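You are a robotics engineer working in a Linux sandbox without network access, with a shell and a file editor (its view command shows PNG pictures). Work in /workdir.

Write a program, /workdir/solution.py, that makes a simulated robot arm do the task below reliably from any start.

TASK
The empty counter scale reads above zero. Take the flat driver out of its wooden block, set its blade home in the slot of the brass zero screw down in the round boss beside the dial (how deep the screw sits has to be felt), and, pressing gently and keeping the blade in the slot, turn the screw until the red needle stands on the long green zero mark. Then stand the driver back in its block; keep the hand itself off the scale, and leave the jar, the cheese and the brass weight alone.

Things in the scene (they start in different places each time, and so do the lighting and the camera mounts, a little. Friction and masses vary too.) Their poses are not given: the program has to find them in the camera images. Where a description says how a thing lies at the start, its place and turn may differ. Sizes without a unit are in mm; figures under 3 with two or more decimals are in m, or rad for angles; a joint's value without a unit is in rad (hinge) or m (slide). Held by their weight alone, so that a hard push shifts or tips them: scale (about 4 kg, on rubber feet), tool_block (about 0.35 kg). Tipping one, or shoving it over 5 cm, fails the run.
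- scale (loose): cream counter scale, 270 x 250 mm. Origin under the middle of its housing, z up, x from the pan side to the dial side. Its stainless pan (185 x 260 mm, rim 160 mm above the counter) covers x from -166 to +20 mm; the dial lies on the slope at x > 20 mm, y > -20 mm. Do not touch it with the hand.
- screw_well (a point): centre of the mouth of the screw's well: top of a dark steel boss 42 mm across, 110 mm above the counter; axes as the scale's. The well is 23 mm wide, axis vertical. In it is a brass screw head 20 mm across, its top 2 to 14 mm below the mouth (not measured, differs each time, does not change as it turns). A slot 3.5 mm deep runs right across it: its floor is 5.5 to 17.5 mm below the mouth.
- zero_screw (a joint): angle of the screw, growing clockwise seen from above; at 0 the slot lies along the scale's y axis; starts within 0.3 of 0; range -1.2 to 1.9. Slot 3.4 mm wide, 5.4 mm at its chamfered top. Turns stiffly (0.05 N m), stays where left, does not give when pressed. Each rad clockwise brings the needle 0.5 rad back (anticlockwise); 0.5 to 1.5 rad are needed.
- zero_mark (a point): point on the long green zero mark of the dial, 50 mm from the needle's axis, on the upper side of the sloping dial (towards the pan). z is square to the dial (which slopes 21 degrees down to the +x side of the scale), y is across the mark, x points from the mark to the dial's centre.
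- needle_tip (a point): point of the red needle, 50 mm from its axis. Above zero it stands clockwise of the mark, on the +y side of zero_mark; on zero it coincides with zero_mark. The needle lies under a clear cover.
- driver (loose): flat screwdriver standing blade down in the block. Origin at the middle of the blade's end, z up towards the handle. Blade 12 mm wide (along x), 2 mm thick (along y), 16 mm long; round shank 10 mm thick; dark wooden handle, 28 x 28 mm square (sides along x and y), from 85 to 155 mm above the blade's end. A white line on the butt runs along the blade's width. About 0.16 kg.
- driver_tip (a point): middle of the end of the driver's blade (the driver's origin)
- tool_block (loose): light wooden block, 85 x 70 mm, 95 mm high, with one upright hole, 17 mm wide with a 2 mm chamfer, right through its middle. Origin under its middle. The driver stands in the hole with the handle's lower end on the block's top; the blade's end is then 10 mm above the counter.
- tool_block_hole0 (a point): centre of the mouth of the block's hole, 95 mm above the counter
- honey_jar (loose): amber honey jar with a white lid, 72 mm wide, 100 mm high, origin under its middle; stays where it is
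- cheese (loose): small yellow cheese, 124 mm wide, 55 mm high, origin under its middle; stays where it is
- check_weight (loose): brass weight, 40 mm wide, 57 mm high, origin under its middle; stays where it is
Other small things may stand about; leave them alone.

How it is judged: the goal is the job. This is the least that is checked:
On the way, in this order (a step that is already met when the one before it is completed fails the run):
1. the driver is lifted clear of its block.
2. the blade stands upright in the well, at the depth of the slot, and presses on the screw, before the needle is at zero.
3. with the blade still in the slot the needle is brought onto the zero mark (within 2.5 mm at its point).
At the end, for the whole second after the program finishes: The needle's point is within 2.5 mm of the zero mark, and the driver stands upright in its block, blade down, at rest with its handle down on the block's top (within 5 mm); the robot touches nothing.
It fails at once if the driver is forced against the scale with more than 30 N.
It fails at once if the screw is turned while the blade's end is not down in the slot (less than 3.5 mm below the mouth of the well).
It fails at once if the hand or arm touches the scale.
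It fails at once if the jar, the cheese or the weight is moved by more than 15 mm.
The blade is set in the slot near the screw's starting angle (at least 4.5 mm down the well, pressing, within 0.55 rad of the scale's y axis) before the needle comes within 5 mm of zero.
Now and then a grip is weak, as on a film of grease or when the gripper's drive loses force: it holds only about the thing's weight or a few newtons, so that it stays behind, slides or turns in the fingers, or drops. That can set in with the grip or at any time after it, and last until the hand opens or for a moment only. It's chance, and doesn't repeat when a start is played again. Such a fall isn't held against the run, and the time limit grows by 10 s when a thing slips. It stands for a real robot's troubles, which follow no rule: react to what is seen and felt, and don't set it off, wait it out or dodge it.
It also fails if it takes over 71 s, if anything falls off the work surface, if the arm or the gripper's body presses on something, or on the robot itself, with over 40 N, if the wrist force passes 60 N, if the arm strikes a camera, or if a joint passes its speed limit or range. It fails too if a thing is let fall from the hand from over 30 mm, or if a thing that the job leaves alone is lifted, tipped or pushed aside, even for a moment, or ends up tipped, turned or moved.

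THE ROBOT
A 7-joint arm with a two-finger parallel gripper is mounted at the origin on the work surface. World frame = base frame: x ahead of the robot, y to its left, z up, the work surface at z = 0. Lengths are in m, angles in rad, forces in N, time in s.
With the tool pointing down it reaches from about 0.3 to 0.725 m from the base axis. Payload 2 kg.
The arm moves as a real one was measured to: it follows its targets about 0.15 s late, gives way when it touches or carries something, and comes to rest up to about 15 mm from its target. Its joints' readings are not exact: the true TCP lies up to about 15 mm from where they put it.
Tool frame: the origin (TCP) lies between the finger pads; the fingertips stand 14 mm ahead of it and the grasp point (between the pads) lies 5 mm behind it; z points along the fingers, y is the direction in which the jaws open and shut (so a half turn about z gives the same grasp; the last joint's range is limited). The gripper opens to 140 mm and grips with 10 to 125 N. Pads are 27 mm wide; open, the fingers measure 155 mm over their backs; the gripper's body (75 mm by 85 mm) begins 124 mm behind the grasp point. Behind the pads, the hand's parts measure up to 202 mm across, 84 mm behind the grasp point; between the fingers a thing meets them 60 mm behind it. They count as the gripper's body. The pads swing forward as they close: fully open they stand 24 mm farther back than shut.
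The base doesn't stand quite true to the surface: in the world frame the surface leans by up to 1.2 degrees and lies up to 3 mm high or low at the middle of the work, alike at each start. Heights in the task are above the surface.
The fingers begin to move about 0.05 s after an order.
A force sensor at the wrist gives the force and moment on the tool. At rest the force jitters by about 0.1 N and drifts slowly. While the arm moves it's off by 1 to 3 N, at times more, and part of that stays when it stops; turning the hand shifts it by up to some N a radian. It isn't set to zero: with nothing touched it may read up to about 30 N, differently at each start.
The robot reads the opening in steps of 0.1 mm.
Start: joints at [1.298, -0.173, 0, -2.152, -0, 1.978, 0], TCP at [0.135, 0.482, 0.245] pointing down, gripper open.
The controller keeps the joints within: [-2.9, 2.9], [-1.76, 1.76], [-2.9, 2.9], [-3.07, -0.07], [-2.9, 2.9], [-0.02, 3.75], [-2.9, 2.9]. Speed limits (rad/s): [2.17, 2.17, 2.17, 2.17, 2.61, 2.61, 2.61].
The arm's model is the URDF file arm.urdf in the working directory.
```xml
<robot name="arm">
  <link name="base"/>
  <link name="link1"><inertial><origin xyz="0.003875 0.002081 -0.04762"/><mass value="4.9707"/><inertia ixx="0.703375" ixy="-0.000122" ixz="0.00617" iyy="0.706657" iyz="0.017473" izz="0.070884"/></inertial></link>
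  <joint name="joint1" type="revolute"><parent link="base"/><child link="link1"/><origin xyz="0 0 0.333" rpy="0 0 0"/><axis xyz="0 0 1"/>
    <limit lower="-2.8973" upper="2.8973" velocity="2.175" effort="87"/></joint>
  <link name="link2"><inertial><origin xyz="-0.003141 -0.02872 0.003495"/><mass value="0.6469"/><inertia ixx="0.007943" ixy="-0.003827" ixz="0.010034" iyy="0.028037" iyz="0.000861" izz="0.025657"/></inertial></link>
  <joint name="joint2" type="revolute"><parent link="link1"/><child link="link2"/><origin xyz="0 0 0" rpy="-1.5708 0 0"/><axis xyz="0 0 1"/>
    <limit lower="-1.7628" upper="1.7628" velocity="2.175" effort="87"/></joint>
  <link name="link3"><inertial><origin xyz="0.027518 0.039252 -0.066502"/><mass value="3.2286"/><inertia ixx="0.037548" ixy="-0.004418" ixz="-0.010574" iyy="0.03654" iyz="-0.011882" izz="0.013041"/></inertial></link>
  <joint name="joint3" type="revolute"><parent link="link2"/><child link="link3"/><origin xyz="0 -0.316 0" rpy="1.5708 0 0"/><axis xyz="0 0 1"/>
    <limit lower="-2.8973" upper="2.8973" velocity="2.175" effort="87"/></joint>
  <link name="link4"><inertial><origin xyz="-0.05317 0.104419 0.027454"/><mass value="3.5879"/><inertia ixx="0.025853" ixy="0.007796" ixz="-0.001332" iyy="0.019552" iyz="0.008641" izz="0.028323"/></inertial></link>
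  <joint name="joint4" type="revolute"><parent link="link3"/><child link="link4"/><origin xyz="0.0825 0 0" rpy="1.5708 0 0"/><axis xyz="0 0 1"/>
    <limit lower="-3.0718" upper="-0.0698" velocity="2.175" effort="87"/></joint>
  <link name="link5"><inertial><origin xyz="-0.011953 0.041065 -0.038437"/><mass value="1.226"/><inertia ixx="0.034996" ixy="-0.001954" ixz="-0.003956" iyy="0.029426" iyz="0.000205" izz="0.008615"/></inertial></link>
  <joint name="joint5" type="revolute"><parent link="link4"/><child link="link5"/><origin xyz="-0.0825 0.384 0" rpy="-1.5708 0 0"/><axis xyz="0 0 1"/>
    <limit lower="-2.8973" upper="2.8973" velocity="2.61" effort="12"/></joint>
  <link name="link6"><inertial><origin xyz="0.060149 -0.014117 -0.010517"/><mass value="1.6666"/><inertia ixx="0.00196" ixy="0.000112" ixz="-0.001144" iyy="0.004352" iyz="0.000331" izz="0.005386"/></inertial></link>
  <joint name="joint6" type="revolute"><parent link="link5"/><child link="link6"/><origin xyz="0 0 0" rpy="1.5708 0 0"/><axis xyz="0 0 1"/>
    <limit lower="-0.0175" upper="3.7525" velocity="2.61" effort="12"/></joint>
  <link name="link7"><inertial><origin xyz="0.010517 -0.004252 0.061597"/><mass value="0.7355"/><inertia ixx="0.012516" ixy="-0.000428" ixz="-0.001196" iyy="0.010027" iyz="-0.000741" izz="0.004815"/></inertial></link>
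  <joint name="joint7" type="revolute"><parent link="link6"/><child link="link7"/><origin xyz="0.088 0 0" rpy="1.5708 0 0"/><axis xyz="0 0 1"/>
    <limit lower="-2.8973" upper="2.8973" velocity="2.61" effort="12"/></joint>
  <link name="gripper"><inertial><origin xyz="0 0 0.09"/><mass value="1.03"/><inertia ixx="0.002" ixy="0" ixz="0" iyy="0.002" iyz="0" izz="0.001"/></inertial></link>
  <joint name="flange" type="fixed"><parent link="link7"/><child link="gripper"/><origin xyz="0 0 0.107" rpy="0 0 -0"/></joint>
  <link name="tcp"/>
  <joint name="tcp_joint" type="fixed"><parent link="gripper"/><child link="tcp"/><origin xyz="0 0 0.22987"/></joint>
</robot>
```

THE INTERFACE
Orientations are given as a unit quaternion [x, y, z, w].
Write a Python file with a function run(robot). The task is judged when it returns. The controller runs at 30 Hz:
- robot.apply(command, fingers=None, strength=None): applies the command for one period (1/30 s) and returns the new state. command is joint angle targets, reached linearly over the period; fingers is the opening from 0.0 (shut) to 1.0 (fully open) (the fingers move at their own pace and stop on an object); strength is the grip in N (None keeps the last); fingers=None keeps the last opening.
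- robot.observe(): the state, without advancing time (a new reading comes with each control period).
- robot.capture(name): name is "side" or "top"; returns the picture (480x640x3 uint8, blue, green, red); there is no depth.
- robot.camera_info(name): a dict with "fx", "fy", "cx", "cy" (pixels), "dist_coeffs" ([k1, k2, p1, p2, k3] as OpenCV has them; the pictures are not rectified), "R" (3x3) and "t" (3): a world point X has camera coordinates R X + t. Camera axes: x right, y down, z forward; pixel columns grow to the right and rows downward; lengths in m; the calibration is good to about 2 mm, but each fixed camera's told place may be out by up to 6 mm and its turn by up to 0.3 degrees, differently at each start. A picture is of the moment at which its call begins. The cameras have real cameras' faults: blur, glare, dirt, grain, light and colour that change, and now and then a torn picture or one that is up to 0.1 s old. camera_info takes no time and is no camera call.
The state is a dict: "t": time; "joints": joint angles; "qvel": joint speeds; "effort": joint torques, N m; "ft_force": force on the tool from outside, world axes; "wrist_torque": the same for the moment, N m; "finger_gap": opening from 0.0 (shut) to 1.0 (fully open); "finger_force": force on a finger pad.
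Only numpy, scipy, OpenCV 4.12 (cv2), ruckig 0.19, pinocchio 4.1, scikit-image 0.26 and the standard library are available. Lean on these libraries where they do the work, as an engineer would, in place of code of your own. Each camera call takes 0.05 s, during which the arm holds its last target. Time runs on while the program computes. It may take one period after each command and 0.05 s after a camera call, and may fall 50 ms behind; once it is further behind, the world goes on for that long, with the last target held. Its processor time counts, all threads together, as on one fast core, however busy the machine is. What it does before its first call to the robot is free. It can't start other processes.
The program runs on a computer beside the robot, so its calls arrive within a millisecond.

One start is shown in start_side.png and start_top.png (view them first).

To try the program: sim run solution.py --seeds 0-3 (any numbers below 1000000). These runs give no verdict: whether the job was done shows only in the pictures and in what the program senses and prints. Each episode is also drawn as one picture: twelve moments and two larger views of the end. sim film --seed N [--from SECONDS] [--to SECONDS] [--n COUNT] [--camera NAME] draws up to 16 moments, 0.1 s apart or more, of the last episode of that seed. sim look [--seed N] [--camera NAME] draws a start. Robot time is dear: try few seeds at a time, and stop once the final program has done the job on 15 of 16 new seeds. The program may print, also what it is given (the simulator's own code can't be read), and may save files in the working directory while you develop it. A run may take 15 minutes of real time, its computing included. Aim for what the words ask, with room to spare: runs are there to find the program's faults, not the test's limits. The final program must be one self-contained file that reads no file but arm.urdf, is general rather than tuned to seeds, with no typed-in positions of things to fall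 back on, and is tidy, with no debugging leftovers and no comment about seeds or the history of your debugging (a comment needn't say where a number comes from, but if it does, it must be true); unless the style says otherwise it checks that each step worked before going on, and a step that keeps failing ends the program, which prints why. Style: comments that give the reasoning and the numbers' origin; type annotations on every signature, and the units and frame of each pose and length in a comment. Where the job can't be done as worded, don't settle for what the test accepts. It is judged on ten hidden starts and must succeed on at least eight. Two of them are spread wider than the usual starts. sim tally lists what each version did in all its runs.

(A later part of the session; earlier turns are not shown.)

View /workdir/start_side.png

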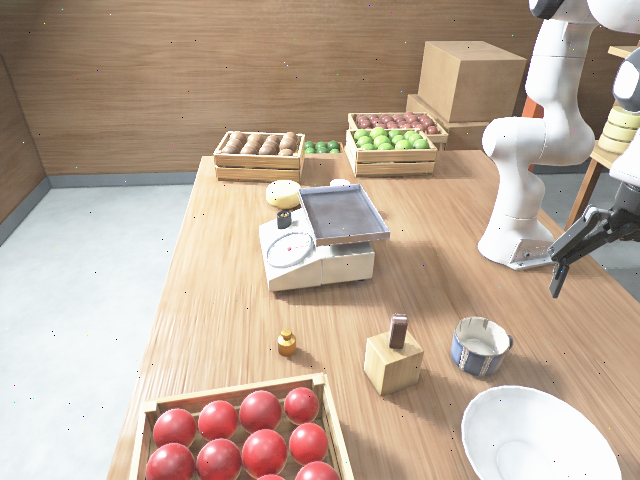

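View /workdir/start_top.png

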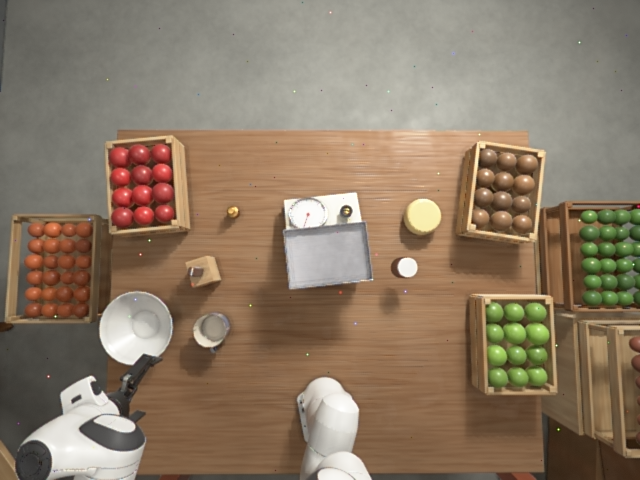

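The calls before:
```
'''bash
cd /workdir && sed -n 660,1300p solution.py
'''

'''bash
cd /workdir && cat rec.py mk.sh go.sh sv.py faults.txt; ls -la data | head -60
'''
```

```text
        self.step()

    def settle(self, tolerance: float = 0.001, least: float = 0.2) -> None:
        """Wait `least` s, then until the arm is within `tolerance` m of its aim (1 s at most)."""
        close = 0
        for period in range(30):
            self.step()
            close = close + 1 if np.linalg.norm(self.where()[:3] - self.pose[:3]) < tolerance else 0
            if close >= 3 and period * DT >= least:
                return

    def wait(self, seconds: float) -> None:
        """Keep still."""
        for _ in range(round(seconds / DT)):
            self.send()

    def press(self, force: float, give: float = 0.0, speed: float = 0.015) -> None:
        """One period of bearing down with `force` N, sinking no faster than `speed` m/s, and
        yielding sideways by `give` m/s per N. The arm's spring is about 1 N/mm, so the gain of
        4 mm/s per N settles in a quarter of a second, which its delay allows."""
        felt = self.wrench()[:3]
        self.pose[2] += DT * np.clip(0.004 * (felt[2] - force), -speed, 0.03)
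        self.pose[:2] += DT * np.clip(give * beyond(felt[:2], 1.0), -0.015, 0.015)
        self.step(pressing=True)

    def feel_down(self, floor: float, speed: float, force: float = 1.5, give: float = 0.0) -> bool:
        """Sink at `speed` m/s until something bears `force` N (True) or to z = `floor` (m)."""
        rate = (self.frame(self.plan[-2]).translation[2] - self.pose[2]) / DT
        while self.pose[2] > floor:
            rate += np.clip(speed - rate, -0.2 * DT, 0.2 * DT)
            self.pose[2] -= rate * DT
            self.pose[:2] += DT * np.clip(give * beyond(self.wrench()[:2], 0.6), -0.015, 0.015)
            self.step()
            if self.wrench()[2] > force:
                self.let_be()
                return True
        return False

    def feel_between(self, axis: Array, reach: float) -> None:
        """Touch the wall on each side along the level unit vector `axis` (world), each at most
        `reach` m away, and go to the middle. A push on the tip shows best as a moment."""
        walls = []
        self.tare()
        for way in (axis, -axis):
            for _ in range(round((1 + len(walls)) * reach / (0.012 * DT))):
                self.pose[:3] += 0.012 * DT * way
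                self.step()
                if np.cross(UP, self.wrench()[3:]) @ way < -0.2:  # N m, about 0.6 N
                    break
            walls.append(self.where()[:3] @ axis)
        to_middle = (np.mean(walls) - self.pose[:3] @ axis) * axis
        self.move(self.pose + np.append(to_middle, 0.0), 0.05, 0.2)
        self.settle()


# ---------------------------------------------------------------------------------- the job

# Heights are in m in the arm's world.
GRIP_Z = BUTT_Z - 0.031  # of the TCP: the fingertips then reach 45 mm down the 70 mm handle
TRAVEL_Z = 0.200  # of the tip: 40 mm over the pan's rim
HOVER_Z = WELL[2] + 0.025  # of the tip: clear of the boss in the side camera's view
GRIP_FORCE = 70.0  # N: firm enough that pushes on the blade do not swing the driver
# By the joints' readings the jaws found the handle this far round the base from where the top
# camera saw it (mean of 19 starts). Allowing for it only leaves the open jaws more room.
BEARING_ERROR = -0.014  # rad
SLOT_DEPTH = 0.0035  # m, from the task
# N. Light while searching, so that the chamfer cannot turn the screw; firmer once in the slot.
SEARCH_FORCE, TURN_FORCE = 2.5, 5.0
PLAY = 0.19  # rad: half the measured turn from the blade's dropping in to its driving the screw
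NEEDLE_TOLERANCE = 0.025  # rad: 1.25 mm at its point, half of what is allowed
LAST_RETRY = 45.0  # s: another go at the screw and the way home take 25 of the 71 s allowed
WELL_BEYOND = 0.002  # m: the well's walls, when touched, lay about this much beyond their look


def gate(point: Array) -> Array:
    """The place at travel height (world, m) from which to go down to `point`. The arm reaches
    less far when high, so it lies nearer the base if the point is far out."""
    return np.append(point[:2] * min(1.0, 0.68 / np.linalg.norm(point[:2])), TRAVEL_Z)


class Job:
    """The steps of the task and what they learn for one another."""

    scale_top: Array  # pose of the scale, top camera's world
    scale_side: Array  # the same, side camera's world
    stand: Array  # pose of the standing driver's tip, top camera's world
    stand_seen: Array  # the same, side camera's world
    hole: Array  # the same, arm's world, as felt
    well_seen: Array  # middle of the well's mouth (m), side camera's world
    well: Array  # the same, arm's world
    floor: float  # z of the slot's floor (m), arm's world
    first_needle: float  # the needle's angle above zero at the start, rad
    first_picture: Array  # from the side camera, before anything was moved
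    empty: Array  # the same with the handle painted out: the background for sighting the driver
    seen_at_block: Sighting | None  # the driver just after it came out of the block

    def __init__(self, robot: Any) -> None:
        self.arm = Arm(robot)
        self.top, self.side = Camera(robot, "top"), Camera(robot, "side")
        self.aside = self.arm.pose.copy()  # a pose of the TCP that blocks neither camera's view
        self.bare_hand = self.arm.tool
        self.slot: float | None = None  # yaw of the slot in the arm's world, once it was felt
        self.slot_doubt = 0.0  # standard error of that, rad
        self.needle, self.doubt = 0.0, 1.0  # angle above zero and its standard error, rad
        self.side_bias = 0.0  # what the side camera reads the needle too high by, rad

    def say(self, text: str) -> None:
        """Report progress."""
        print(f"{self.arm.state['t']:5.1f} s  {text}")

    def go(self, goal: list[float] | Array, speed: float = 0.35, acceleration: float = 0.8) -> None:
        """Move to the pose `goal` through free space (m/s, m/s^2)."""
        if not self.arm.move(np.array(goal), speed, acceleration):
            raise Failure("something is in the way")

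    def rise(self, height: float, speed: float = 0.1) -> None:
        """Move straight up to z = `height` (m) at `speed` m/s."""
        x, y, z, yaw = self.arm.pose
        self.go([x, y, max(z, height), yaw], speed, 0.3)

    # ---- looking

    def survey(self) -> None:
        """Find the scale, the driver and the needle while the arm is out of the way."""
        above, beside = self.top.picture(), self.side.picture()
        self.scale_top = find_scale(self.top, above)
        self.stand = find_driver(self.top, above, self.scale_top)
        # Each camera is off in its own way, so each gets its own pose of the scale.
        edges = join(housing_edges(), boss_edges(self.side, self.scale_top))
        rough = fit_edges(self.side, beside, edges, self.scale_top, 0.026)
        self.scale_side = fit_edges(self.side, beside, edges, rough, 0.002)
        edges = boss_edges(self.side, self.scale_side)
        boss = fit_edges(self.side, beside, edges, self.scale_side, 0.002, turn=False)
        self.well_seen = place(boss, WELL)
        self.first_reading(above, beside)
        self.stand_seen = self.stand + np.append(rough[:3] - self.scale_top[:3], 0.0)
        handle = prism(0.021, 0.021, HANDLE_Z[0], HANDLE_Z[1] + 0.010)  # with room for error
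        outline = self.side.project(place(self.stand_seen, handle))
        mask = np.zeros(beside.shape[:2], np.uint8)
        cv2.fillConvexPoly(mask, cv2.convexHull(np.int32(outline.round())), 1)
        self.empty = cv2.inpaint(np.uint8(beside), mask, 2, cv2.INPAINT_TELEA).astype(np.float32)
        self.first_picture = beside
        self.arm.wait(0.2)
        self.say(f"scale at {self.scale_top.round(3)}, driver at {self.stand.round(3)}, "
                 f"needle {self.needle:.2f} rad above zero")

    def first_reading(self, above: Array, beside: Array) -> None:
        """Read the needle in a picture from each camera. From the side, the hub's shading shifts
        the pivot, and so every reading, by up to 0.05 rad. The top camera is free of that, but
        the arm hides the dial from it while the blade is in the slot."""
        top, top_error = read_needle(self.top, above, self.scale_top)
        side, side_error = read_needle(self.side, beside, self.scale_side)
        if max(top_error, side_error) < 0.04 and abs(side - top) < 0.055:
            self.side_bias = 0.8 * (side - top)  # the rest is put down to noise
        use_top = top_error < max(side_error, 0.04)
        self.needle, self.doubt = (top, top_error) if use_top else (side, side_error)
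        if self.doubt > 0.1:
            raise Failure("the needle is not to be seen")
        self.first_needle = self.needle

    def sight(self) -> Sighting | None:
        """Come to rest and look at the held driver."""
        self.arm.settle(0.002)
        self.arm.wait(0.1)  # a picture may be this old
        self.check_held()
        return sight_driver(self.side, self.side.picture(), self.empty, self.arm.frame())

    # ---- the grip

    def feel_handle(self) -> Array:
        """Close the jaws slowly until one meets the handle; return where its middle lies on the
        jaws' line (x, y in the arm's world, m)."""
        arm = self.arm
        arm.wait(0.2)
        arm.tare()
        here = arm.where()
        jaws = rot_z(here[3])[:, 1]
        touch, push = None, 0.0
        while arm.gap > 0.018:
            arm.gap -= 0.045 * DT
            arm.send()
            gap = arm.state["finger_gap"] * FULL_GAP
            # Half a newton shows better as a moment about the wrist (N m) than as a force.
            moment = np.cross(UP, arm.wrench(1)[3:]) @ jaws
            if touch is None and (arm.state["finger_force"] > 0.005 or abs(moment) > 0.1):
                touch = gap
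            if touch is not None:
                push += moment  # the handle gives way in jerks: one reading may not tell the side
                if abs(push) > 0.15 or gap < 2 * HANDLE_HALF + 0.001:
                    arm.gap = touch + 0.006
                    return here[:2] + np.sign(push) * max(touch / 2 - HANDLE_HALF, 0.0) * jaws[:2]
        raise Setback("the jaws do not find the handle")

    def centre_hand(self) -> None:
        """Put the open jaws about the standing handle and centre them by touch, along each of its
        sides in turn: by its weight and width, about 2 N sideways would tip the block."""
        arm = self.arm
        (x, y, _), yaw = rot_z(BEARING_ERROR) @ self.stand[:3], self.stand[3]
        # Of the two quarter turns, the one that keeps the last joint nearer its middle.
        crosswise = yaw + np.copysign(np.pi / 2, np.arctan2(y, x) - yaw)
        arm.gap = 0.084  # 28 mm to spare on each side, for the camera's and the arm's errors
        self.go([x, y, BUTT_Z + 0.07, crosswise])
        arm.settle(0.003, 0.1)
        if not arm.move(np.array([x, y, GRIP_Z, crosswise]), 0.12, 0.5, guard=8.0):
            raise Setback("the fingers came down on something")
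        for gap in (0.076, 0.040):
            arm.settle(0.0015)
            middle = self.feel_handle()
            arm.gap = max(arm.gap, gap)
            self.go([*middle, GRIP_Z, yaw], 0.05, 0.2)
        arm.settle(0.0007)

    def close(self) -> None:
        """Shut the jaws on the handle, gently first, so that it can square itself between them."""
        arm = self.arm
        arm.gap, arm.strength = 0.0, 15.0
        arm.wait(0.3)
        arm.strength = GRIP_FORCE
        arm.wait(0.2)

    def check_held(self) -> None:
        """The jaws shut if the driver has dropped out of them."""
        if self.arm.state["finger_gap"] * FULL_GAP < 0.018:
            raise Dropped("the driver is no longer in the hand")

    def firm(self) -> bool:
        """Whether the jaws bear on the handle with about the force asked for."""
        gap, force = self.arm.state["finger_gap"] * FULL_GAP, self.arm.state["finger_force"]
        return 0.022 < gap < 0.032 and force > 0.75 * GRIP_FORCE

    def adjust_tool(self, along: float, up: float, lean: float) -> None:
        """The tip is `along` m further along the blade's width and `up` m higher in the hand than
        thought, and the driver leans by `lean` rad that way. The jaws allow nothing else."""
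        change = pin.SE3(pin.exp3(np.array([0.0, lean, 0.0])), np.array([along, 0.0, up]))
        self.arm.set_tool(self.arm.tool * change)

    def regrip(self, support: float) -> None:
        """Take a fresh hold while the blade stands on something at z = `support` (arm's world, m).
        The jaws open just enough to let go, and so still keep the driver from toppling."""
        arm = self.arm
        self.say("the grip is slipping: taking a fresh hold")
        arm.let_be()
        arm.settle()
        arm.gap = 2 * HANDLE_HALF + 0.007
        arm.wait(0.2)
        self.adjust_tool(0.0, support - arm.where()[2], 0.0)
        slid = arm.tool.translation[2] - (GRIP_Z - TIP_AT_REST)
        if abs(slid) > 0.008:
            self.go(arm.pose - slid * np.eye(4)[2], 0.1, 0.5)
            self.adjust_tool(0.0, slid, 0.0)
        self.close()
        self.check_held()

    def take(self) -> None:
        """Grip the standing driver, draw it straight out of its block, and check that it came."""
        arm = self.arm
        self.close()
        arm.set_tool(pin.SE3(POINTING_DOWN, (arm.where()[2] - TIP_AT_REST) * UP))
        self.hole = arm.where()
        for _ in range(3):
            if self.draw_out():
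                self.seen_at_block = self.sight()
                slid = self.slide_at_block()
                if self.firm() and abs(slid) < 0.011:
                    self.say("the driver is out of its block")
                    return
                self.adjust_tool(0.0, slid, 0.0)
                self.find_hole()
            self.lower()
            self.regrip(TIP_AT_REST)
        raise Setback("the jaws get no firm hold of the handle")

    def draw_out(self) -> bool:
        """Lift the driver to travel height. Returns False, with the shank still in the hole, if
        the grip fails early on the way."""
        arm = self.arm
        above = np.append(gate(self.hole), self.hole[3])
        # Straight up as far as the arm reaches, in case the driver hangs lower than thought.
        height = max(TRAVEL_Z - 1.2 * np.linalg.norm(above[:2] - self.hole[:2]), BLOCK_TOP + 0.015)
        for pose in arm.path(np.array([*self.hole[:2], height, self.hole[3]]), 0.15, 0.3):
            arm.pose = pose
            arm.step()
            if arm.pose[2] < BLOCK_TOP - 0.035 and not self.firm():
                arm.let_be()
                arm.settle(0.002)
                self.check_held()
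                return False
        self.go(above, 0.15, 0.3)
        return True

    def slide_at_block(self) -> float:
        """How much higher in the hand (m) the driver is seen than it was gripped, to within about
        5 mm. What is farther off looks higher too, so the known error in place is taken out."""
< truncated lines 294-317 >
... the driver must have slid down")
        broad, tip = self.sight(), arm.where()[:3]
        self.go([*hover, face_on + np.pi / 2])
        narrow = self.sight()
        if broad is None or narrow is None:
            raise Setback("the driver is not to be seen over the well")
        # Edge on, the jaws keep the driver on the hand's axis, so what is off is the arm or the
        # camera. What is off besides when face on is the driver's seat in the hand.
        self.adjust_tool(narrow.right - broad.right, 0.0, narrow.lean - broad.lean)
        # That puts the well on a line in the arm's world: the camera's line of sight through it.
        on_line = self.well_seen - narrow.right * right - broad.up * UP + WELL_BEYOND * away
        ray = tip - self.side.position
        ray /= ray @ away
        # The top camera hints at the place on that line, and so does the well's known height,
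        # unless the two disagree so much that the driver must have slid in the fingers.
        by_place, by_height = (guess - on_line) @ away, (WELL[2] - on_line[2]) / ray[2]
        along = by_place if abs(by_place - by_height) > 0.022 else (by_place + by_height) / 2
        well = on_line + ray * (along + (0.0, 0.010, -0.010)[attempt % 3])
        # Touching the boss's rim gives its height, and so the place on that line. There the rim
        # runs along the line of sight, so the blade can hardly miss it.
        rim = well + (BOSS_RADIUS + WELL_RADIUS) / 2 * right
        self.rise(rim[2] + 0.014)
        self.go([*rim[:2], rim[2] + 0.014, self.sweep()[0]], 0.1, 0.3)
        arm.settle(0.002)
        arm.tare()
        if not arm.feel_down(rim[2] - 0.015, 0.02):
            raise Setback("the blade does not find the boss")
        for _ in range(6):
            arm.press(2.0)
        self.well = on_line + ray * (arm.where()[2] - on_line[2]) / ray[2]
        self.rise(self.well[2] + 0.005, 0.05)

    def sweep(self) -> tuple[float, float]:
        """Yaws (rad) between which the blade is turned to find the slot. The first is so far off
        that the blade lands on the head: only a drop from there tells that it is in the slot."""
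        if self.slot is not None:
            first, last = self.slot + 0.55, self.slot - 0.3
        else:
            # The screw starts within 0.3 rad of the scale's y axis; the needle tells the rest.
            likely = self.scale_top[3] + np.pi / 2 - (self.first_needle - self.needle) / GEAR
            first, last = likely + 0.65, likely - 0.35
        x, y, _ = place(self.scale_top, WELL)
        return min(first, np.arctan2(y, x) + WRIST_RANGE - 0.05), last

    def seat(self) -> None:
        """Land the blade on the screw's head, then turn and sway it until it drops in the slot."""
        arm = self.arm
        first, last = self.sweep()
        self.go([*self.well[:2], self.well[2] + 0.004, first], 0.05, 0.2)
        arm.settle(0.0007)
        arm.tare()
        landed = arm.feel_down(self.well[2] - 0.020, 0.015)
        for _ in range(8):
            arm.press(SEARCH_FORCE)
        head = arm.where()[2]
        if not landed or head < self.well[2] - 0.019:
            self.regrip(head)
            raise Setback("the blade sinks deeper than the screw can lie")
        if head > self.well[2] - 0.0008:
            raise Setback("the blade came down on the boss, not in the well")
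        if not self.firm():
            self.regrip(head)
            for _ in range(12):
                arm.press(SEARCH_FORCE)
            head = arm.where()[2]
        periods = round((first - last) / 0.3 / DT)  # 0.3 rad/s leaves it time to drop
        for yaws, sway in ((np.linspace(first, last, periods), 0.0015),
                           (np.linspace(last, first, periods), 0.0035)):
            for period, yaw in enumerate(yaws):
                swing = sway * np.sin(2 * np.pi * 1.2 * period * DT)  # across the blade, at 1.2 Hz
                arm.pose[:2], arm.pose[3] = self.well[:2] + swing * rot_z(yaw)[:2, 1], yaw
                if not self.firm():
                    self.regrip(head)
                    raise Setback("the grip failed during the search for the slot")
                arm.press(SEARCH_FORCE)
                if head - arm.where()[2] > 0.6 * SLOT_DEPTH:
                    self.bed_in(head, np.sign(yaws[-1] - yaws[0]))
                    return
        raise Setback("the blade does not find the slot")

    def bed_in(self, head: float, way: float) -> None:
        """Press the blade home; check that it stands a slot's depth below `head` (z, m). `way` is
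        the sign of the turn with which it was found."""
        arm = self.arm
        arm.pose[:2] = arm.where()[:2]
        for _ in range(12):
            arm.press(TURN_FORCE, 0.004)
        self.floor, yaw = arm.where()[2:]
        if head - self.floor > SLOT_DEPTH + 0.002:
            self.regrip(head)
            raise Setback("the blade seemed to sink deeper than the slot")
        depth = self.well[2] - self.floor
        self.say(f"the blade is in the slot, {depth * 1e3:.1f} mm down the well")
        if self.slot is None or abs(yaw + way * PLAY - self.slot) > PLAY:
            self.slot = yaw + way * PLAY
            self.slot_doubt = 0.1

    def twist(self, yaw: float) -> None:
        """Turn the seated blade to `yaw` (rad), pressing gently and following the screw sideways,
        and keep count of where that leaves the slot and the needle. Stops short after a slip."""
        arm = self.arm
        rest = 6  # periods for the arm to catch up
        while rest:
            left = yaw - arm.pose[3]
            rest -= abs(left) < 1e-6
            arm.pose[3] += np.sign(left) * min(abs(left), DT * np.clip(4 * abs(left), 0.1, 0.6))
            arm.press(TURN_FORCE, 0.004)
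            _, _, height, blade = arm.where()
            if height > self.floor + 0.0015:
                raise Setback("the blade is climbing out of the slot")
            # The slot's floor does not give, so a hand that sinks is sliding down the handle.
            if height < self.floor - 0.002 or not self.firm():
                self.regrip(self.floor)
                for _ in range(10):
                    arm.press(TURN_FORCE, 0.004)
                self.floor = arm.where()[2]
                self.slot_doubt = 0.2  # the handle may now sit turned in the jaws
                return
            dragged = float(beyond(blade - self.slot, PLAY))
            self.slot += dragged
            self.needle += GEAR * dragged

    def weigh_in(self, angle: float, error: float) -> None:
        """Blend a reading of the needle and its standard error (rad) with the count kept so far.
        Earlier readings matter, as the pan hides more of the needle when it nears zero; but if
        the two disagree, the count has been upset and the reading wins."""
        if abs(angle - self.needle) > 2.5 * np.hypot(error, self.doubt):
            self.doubt = 0.2
        gain = self.doubt ** 2 / (self.doubt ** 2 + error ** 2)
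        self.needle += gain * (angle - self.needle)
        self.doubt *= np.sqrt(1 - gain)

    def read_from_side(self) -> None:
        """Update the needle's angle from the side camera."""
        angle, error = read_needle(self.side, self.side.picture(), self.scale_side)
        self.weigh_in(angle - self.side_bias, error)

    def read_from_top(self) -> None:
        """Update the needle's angle from the top camera, and learn of the side camera's bias."""
        before = self.needle
        self.doubt = max(self.doubt, 0.018)  # that bias is common to all the earlier readings
        self.weigh_in(*read_needle(self.top, self.top.picture(), self.scale_top))
        if abs(before - self.needle) < 0.06:
            self.side_bias += before - self.needle
        elif abs(before - self.needle) > 0.12:
            self.slot = None  # the screw cannot have turned with the blade as counted

    def turn(self) -> None:
        """Turn the screw in stages, each aimed by the readings so far, so as not to overshoot."""
        start, first_slot = self.needle, self.slot
        for _ in range(9):
            # Going back means crossing the slot's play, which is less exact than going on.
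            if -NEEDLE_TOLERANCE < self.needle < NEEDLE_TOLERANCE / 2:
                self.twist(self.slot)  # off the slot's walls, lest lifting out drag the screw
                return
            aim = self.needle / 2 if self.needle > 0.25 else 0.08 if self.needle > 0.14 else 0.0
            turn = (self.needle - aim) / GEAR
            self.doubt = np.hypot(self.doubt, GEAR * self.slot_doubt)
            self.slot_doubt = 0.012  # once the blade bears on the slot's wall, they turn as one
            self.twist(self.slot - turn - np.sign(turn) * PLAY)
            counted = self.needle
            self.read_from_side()
            self.slot_doubt += abs(beyond(self.needle - counted, 0.025)) / GEAR
            if (first_slot - self.slot) * GEAR > 0.2 and self.needle > start - 0.05:
                self.slot = None
                raise Setback("the needle does not follow the blade")
        raise Setback("the needle will not settle on zero")

    def zero_needle(self) -> None:
        """Bring the needle to zero, and carry the driver to above its block."""
        for attempt in range(4):
            try:
                self.find_well(attempt)
                self.seat()
                if attempt:
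                    self.read_from_side()  # the count may have been upset on the way
                self.turn()
            except Setback as setback:
                why = str(setback)
                self.say(why)
                self.leave_well()
                continue
            self.leave_well()
            self.carry_home()
            self.read_from_top()
            why = f"the needle stands {self.needle * 50:+.1f} mm from the mark"
            self.say(why)
            late = self.arm.state["t"] > LAST_RETRY
            if abs(self.needle) < NEEDLE_TOLERANCE * (2.0 if late else 1.1):
                return
        self.carry_home()
        self.put_back()
        raise Failure(why)

    # ---- the way home

    def leave_well(self) -> None:
        """Lift the blade straight up, clear of the boss."""
        self.arm.let_be()
        self.rise(max(HOVER_Z, self.arm.pose[2] + 0.005), 0.08)

    def carry_home(self) -> None:
        """Carry the driver over the pan to above its hole."""
        arm = self.arm
        if arm.pose[2] < TRAVEL_Z - 0.01:
            self.go([*gate(arm.pose), arm.pose[3]], 0.2, 0.5)
        self.go([*gate(self.hole), self.hole[3]])
        arm.settle(0.003)

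    def correct_for_slip(self) -> None:
        """Above the hole: any change in how the driver looks here since it came out of the block
        is a shift in the hand."""
        arm = self.arm
        now, then = self.sight(), self.seen_at_block
        if now is not None and then is not None:
            facing = rot_z(self.hole[3])[:, 0] @ self.side.rightward(arm.pose[:3])
            gain = facing / max(facing ** 2, 0.2)  # an edge-on view tells nothing of it
            self.adjust_tool(gain * (now.right - then.right), now.up - then.up,
                             gain * (now.lean - then.lean))

    def enter_hole(self) -> bool:
        """Feel down from just over the block; True once the shank is in the hole."""
        arm = self.arm
        arm.settle(0.0015)
        arm.tare()
        inside = BLOCK_TOP - BLADE_LENGTH - 0.010
        if not arm.feel_down(inside, 0.025, 2.5, 0.006):
            return True
        if arm.pose[2] > BLOCK_TOP - 0.006:
            return False
        self.say("the shank has caught on the hole's edge: centring the blade by touch")
        self.rise(arm.pose[2] + 0.003, 0.05)
        arm.settle()
        arm.feel_between(rot_z(arm.pose[3])[:, 1], 0.010)
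        return not arm.feel_down(inside, 0.025, 2.5, 0.006)

    def lower(self) -> None:
        """With the shank in the hole, land the handle softly on the block, yielding sideways so as
        not to lever it."""
        arm = self.arm
        arm.feel_down(TIP_AT_REST + 0.012, 0.05, 4.0, 0.006)
        arm.feel_down(TIP_AT_REST - 0.012, 0.015, 2.5, 0.006)

    def find_hole(self) -> None:
        """Get the shank into the block's hole, feeling around for that if need be."""
        arm = self.arm
        # The blade goes in if it is within 4 mm along its width and 6 mm across it (m, its frame).
        misses = sorted(((0.006 * i, 0.008 * j, 0.0) for i in range(-2, 3) for j in range(-1, 2)),
                        key=lambda miss: np.hypot(1.5 * miss[0], miss[1]))
        clear = BLOCK_TOP + 0.010
        for miss in misses:
            self.go([*place(self.hole, miss)[:2], clear, self.hole[3]], 0.15, 0.5)
            if self.enter_hole():
                return
            self.say("the blade has missed the hole")
            self.check_held()
            clear = max(arm.pose[2], BLOCK_TOP) + 0.004
            self.rise(clear, 0.05)
        raise Failure("the blade does not find the block's hole")

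    def put_back(self) -> None:
        """From above the block, stand the driver in it and let go."""
        self.correct_for_slip()
        self.find_hole()
        self.lower()
        self.release()

    def release(self) -> None:
        """Open the jaws and lift the empty hand clear of the standing handle."""
        arm = self.arm
        arm.gap = 0.060
        arm.wait(0.3)
        arm.set_tool(self.bare_hand)
        self.rise(BUTT_Z + 0.07, 0.15)

    def check_standing(self) -> None:
        """The handle should look to the side camera as it did at first."""
        self.arm.wait(0.2)
        corners = self.side.project(place(self.stand_seen, prism(0.016, 0.016, 0.100, 0.150)))
        (left, top), (right, bottom) = corners.min(0).astype(int), corners.max(0).astype(int) + 1
        now = self.side.picture()[top - 2:bottom + 2, left - 3:right + 3]
        then = self.first_picture[top:bottom, left:right]
        if cv2.matchTemplate(now, then, cv2.TM_CCOEFF_NORMED).max() < 0.5:
            raise Failure("the driver does not seem to stand in its block")

    def start_over(self) -> None:
        """Take the empty hand out of the cameras' way."""
        self.release()
        self.go(self.aside)
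        self.arm.wait(0.2)


def run(robot: Any) -> None:
    """Do the job; if a step keeps failing, stop and say why."""
    job = Job(robot)
    try:
        for tries_left in (2, 1, 0):
            job.survey()
            try:
                job.centre_hand()
                job.take()
                break
            except (Setback, Dropped) as setback:
                if not tries_left:
                    raise
                job.say(str(setback))
                job.start_over()
        job.zero_needle()
        job.put_back()
        job.check_standing()
        job.say("done")
    except Failure as failure:
        job.say(f"giving up: {failure}")
```

```text
import pickle, numpy as np
class Rec:
    def __init__(s,r):
        s.r=r;s.log=[];s.pics=[];s.marks=[];s.info={c:r.camera_info(c) for c in('top','side')};s.t=0
        s.id='%06d'%(abs(s.info['top']['t'][0])*1e9%1e6)
    def apply(s,q,fingers=None,strength=None):
        st=s.r.apply(q,fingers,strength);s.log.append(dict(st,cmd=np.array(q),fingers=fingers));s.t=st['t'];return st
    def observe(s): return s.r.observe()
    def capture(s,n):
        im=s.r.capture(n);s.pics.append((s.t,n,im,len(s.log)));return im
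    def camera_info(s,n): return s.r.camera_info(n)
    def save(s):
        pickle.dump(dict(log=s.log,pics=s.pics,info=s.info,sights=_SL),open('data/r%s.pkl'%s.id,'wb'));print('ID',s.id)
_sd=sight_driver;_SL=[]
def sight_driver(c,im,em,ex):
    o=_sd(c,im,em,ex);_SL.append((im.astype('u1'),em.astype('u1'),ex.homogeneous.copy()));return o
(cat solution.py; cat rec.py; cat <<'F'
_run=run
def run(robot):
    r=Rec(robot)
    try: _run(r)
    finally: r.save()
F
) > dev.py
#!/bin/bash
sim run $1 --seeds $2 > out.txt 2>&1
awk '/^seed/{s=$2+0} /^ *ID/{printf "mv data/r%s.pkl data/run%d.pkl\n",$2,s}' out.txt | sh
cat out.txt
import sys,pickle
from dial import *
import solution
from pl import get
from fake import Fake
def sights(n):
    d,A=get(n);r,top,side,T,S,sc,ss=scene(d)
    if 'sights' in d: return side,[(a.astype('f4'),b.astype('f4'),pin.SE3(c)) for a,b,c in d['sights']]
    r.q=[p[2] for p in T[:3]+S[:3]];f=Fake(A['joints'][0]);f.camera_info=r.camera_info;f.capture=r.capture;j=Job(f);j.say=lambda t:0;j.survey();j.arm.set_tool(pin.SE3(POINTING_DOWN,.124*UP));O=[]
    for k in range(3,len(S),3):
        fr=j.arm.frame(A['joints'][S[k][3]-1])
        if fr.translation[2]>.122 and A['finger_gap'][S[k][3]-1]<.25:O.append((pic(r,side,S[k:k+3]),j.empty,fr))
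    return side,O
if __name__=='__main__':
  rows=[]
  for n in sys.argv[1:]:
    side,O=sights(n);row=[]
    for im,em,ex in O[:6]:
        s=sight_driver(side,im,em,ex);print(n,s and np.round([s.right*1e3,s.up*1e3,s.lean],3));s=s or Sighting(0,0,0)
        right=side.rightward(ex.translation);Rm=pin.exp3(s.lean*np.cross(UP,right))@ex.rotation;P=lambda x:side.project(ex.translation+s.right*right+s.up*UP+x@Rm.T)
        u=P(np.array([0,0,.05])).astype(int);h,w=(26,11) if u[1]<200 or ex.translation[1]<.15 else (39,16)
        for I in(im,em):
            z=156/(2*w);o=cv2.resize(I[u[1]-h:u[1]+h,u[0]-w:u[0]+w],(156,370),interpolation=cv2.INTER_NEAREST).astype('u1')
            if I is im:
              for p in P(np.vstack([prism(.006,.001,0,.016),prism(.013,.013,.085,.085)])):cv2.circle(o,tuple(((p-u+[w+.5,h+.5])*[z,370/2/h]).astype(int)),1,(0,255,0),-1)
            row.append(o)
    rows.append(np.hstack(row+[row[0]*0]*(12-len(row))))
  cv2.imwrite('pics/a.png',np.vstack(rows))
# fault injection, chosen by the start's id
FAULT={'846687':'behind','631416':'slide_out','810492':'slide_turn','670354':'hole','592591':'shoulder','390872':'blind','141195':'slide_lift'}
_ap=Rec.apply;J=[None];S={'n':0,'on':0}
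_init=Job.__init__
def init(s,r): _init(s,r);J[0]=s
Job.__init__=init
import sys
def stack():
    f=sys._getframe();o=[]
    while f:o.append(f.f_code.co_name);f=f.f_back
    return o
def ap(s,q,fingers=None,strength=None):
    k=FAULT.get(s.id);st=stack();j=J[0];loose=False
    if k=='behind' and 'draw_out' in st and S['n']<45: S['n']+=1;loose=j.arm.pose[2]<.06
    if k=='slide_out' and 'find_well' in st:
        S['n']+=1;loose=S['n'] in(20,21)
    if k=='slide_lift' and 'draw_out' in st and j.arm.pose[2]>.15:
        S['n']+=1;loose=S['n'] in(1,2)
    if k=='slide_turn' and 'twist' in st and not S['on']:
        S['n']+=1;loose=S['n']>60
        if 'regrip' in st and S['n']>60:S['on']=1;loose=False
    o=_ap(s,q,0.0283/.14 if loose else fingers,strength)
    if loose and k!='slide_turn' or (loose and S['n']<75): o=dict(o,finger_force=70.)
    return o
Rec.apply=ap
_pb=Job.put_back
def pb(s):
    k=FAULT.get(s.arm.robot.id)
    if k in('hole','shoulder'):
        s.correct_for_slip();s.hole=np.append(place(s.hole,[.007,0,0] if k=='hole' else [0,.0035,0]),s.hole[3]);s.find_hole();s.lower();s.release()
    else:_pb(s)
Job.put_back=pb
_rn=read_needle
def read_needle(c,im,sc): return (0.,np.inf) if c.name=='side' and FAULT.get(c.robot.id)=='blind' else _rn(c,im,sc)
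total 997132
drwxr-xr-x 2 agent agent     4096 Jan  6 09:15 .
drwxr-xr-x 4 agent agent     4096 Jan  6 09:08 ..
-rw-r--r-- 1 agent agent     1658 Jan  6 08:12 H.pkl
-rw-r--r-- 1 agent agent     4634 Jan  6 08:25 fit.pkl
-rw-r--r-- 1 agent agent     1403 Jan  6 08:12 geo.pkl
-rw-r--r-- 1 agent agent     2810 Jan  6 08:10 pan.pkl
-rw-r--r-- 1 agent agent 67108864 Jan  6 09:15 r857446.pkl
-rw-r--r-- 1 agent agent 19743938 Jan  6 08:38 run0.pkl
-rw-r--r-- 1 agent agent 38388462 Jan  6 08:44 run100.pkl
-rw-r--r-- 1 agent agent 38404334 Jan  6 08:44 run101.pkl
-rw-r--r-- 1 agent agent 38408430 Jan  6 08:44 run102.pkl
-rw-r--r-- 1 agent agent 38375653 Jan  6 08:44 run103.pkl
-rw-r--r-- 1 agent agent 38369509 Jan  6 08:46 run104.pkl
-rw-r--r-- 1 agent agent 38399214 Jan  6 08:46 run105.pkl
-rw-r--r-- 1 agent agent 38384878 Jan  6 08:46 run106.pkl
-rw-r--r-- 1 agent agent 38426350 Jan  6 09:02 run107.pkl
-rw-r--r-- 1 agent agent 19754187 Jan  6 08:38 run11.pkl
-rw-r--r-- 1 agent agent 38462711 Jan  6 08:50 run13.pkl
-rw-r--r-- 1 agent agent 41201603 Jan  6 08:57 run14.pkl
-rw-r--r-- 1 agent agent 38385390 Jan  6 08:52 run15.pkl
-rw-r--r-- 1 agent agent 38413550 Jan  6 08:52 run16.pkl
-rw-r--r-- 1 agent agent 38406382 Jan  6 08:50 run19.pkl
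-rw-r--r-- 1 agent agent 41181635 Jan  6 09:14 run2015.pkl
-rw-r--r-- 1 agent agent 44271301 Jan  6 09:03 run3.pkl
-rw-r--r-- 1 agent agent 43938968 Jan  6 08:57 run5.pkl
-rw-r--r-- 1 agent agent 19779787 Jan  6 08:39 run7.pkl
-rw-r--r-- 1 agent agent 19772107 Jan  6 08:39 run8.pkl
-rw-r--r-- 1 agent agent 14747644 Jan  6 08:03 s000.pkl
-rw-r--r-- 1 agent agent 14747644 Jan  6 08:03 s001.pkl
-rw-r--r-- 1 agent agent 14747644 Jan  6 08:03 s002.pkl
-rw-r--r-- 1 agent agent 14747644 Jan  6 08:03 s003.pkl
-rw-r--r-- 1 agent agent  9217756 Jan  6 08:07 s004.pkl
-rw-r--r-- 1 agent agent  9217756 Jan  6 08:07 s005.pkl
-rw-r--r-- 1 agent agent  9217756 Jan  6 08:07 s006.pkl
-rw-r--r-- 1 agent agent  9217756 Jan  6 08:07 s007.pkl
-rw-r--r-- 1 agent agent  9217756 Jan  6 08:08 s008.pkl
-rw-r--r-- 1 agent agent  9217756 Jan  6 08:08 s009.pkl
-rw-r--r-- 1 agent agent  9217756 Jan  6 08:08 s010.pkl
-rw-r--r-- 1 agent agent  9217756 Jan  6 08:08 s011.pkl
-rw-r--r-- 1 agent agent  9217756 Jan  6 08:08 s012.pkl
-rw-r--r-- 1 agent agent  9217756 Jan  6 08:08 s013.pkl
-rw-r--r-- 1 agent agent  9217756 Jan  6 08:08 s014.pkl
-rw-r--r-- 1 agent agent  9217756 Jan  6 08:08 s015.pkl
-rw-r--r-- 1 agent agent  9217756 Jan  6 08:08 s016.pkl
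-rw-r--r-- 1 agent agent  9217756 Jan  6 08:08 s017.pkl
-rw-r--r-- 1 agent agent  9217756 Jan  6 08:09 s018.pkl
-rw-r--r-- 1 agent agent  9217756 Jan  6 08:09 s019.pkl
-rw-r--r-- 1 agent agent  9217756 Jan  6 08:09 s020.pkl
-rw-r--r-- 1 agent agent  9217756 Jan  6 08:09 s021.pkl
-rw-r--r-- 1 agent agent  9217756 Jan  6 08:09 s022.pkl
-rw-r--r-- 1 agent agent  9217756 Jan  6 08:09 s023.pkl
```

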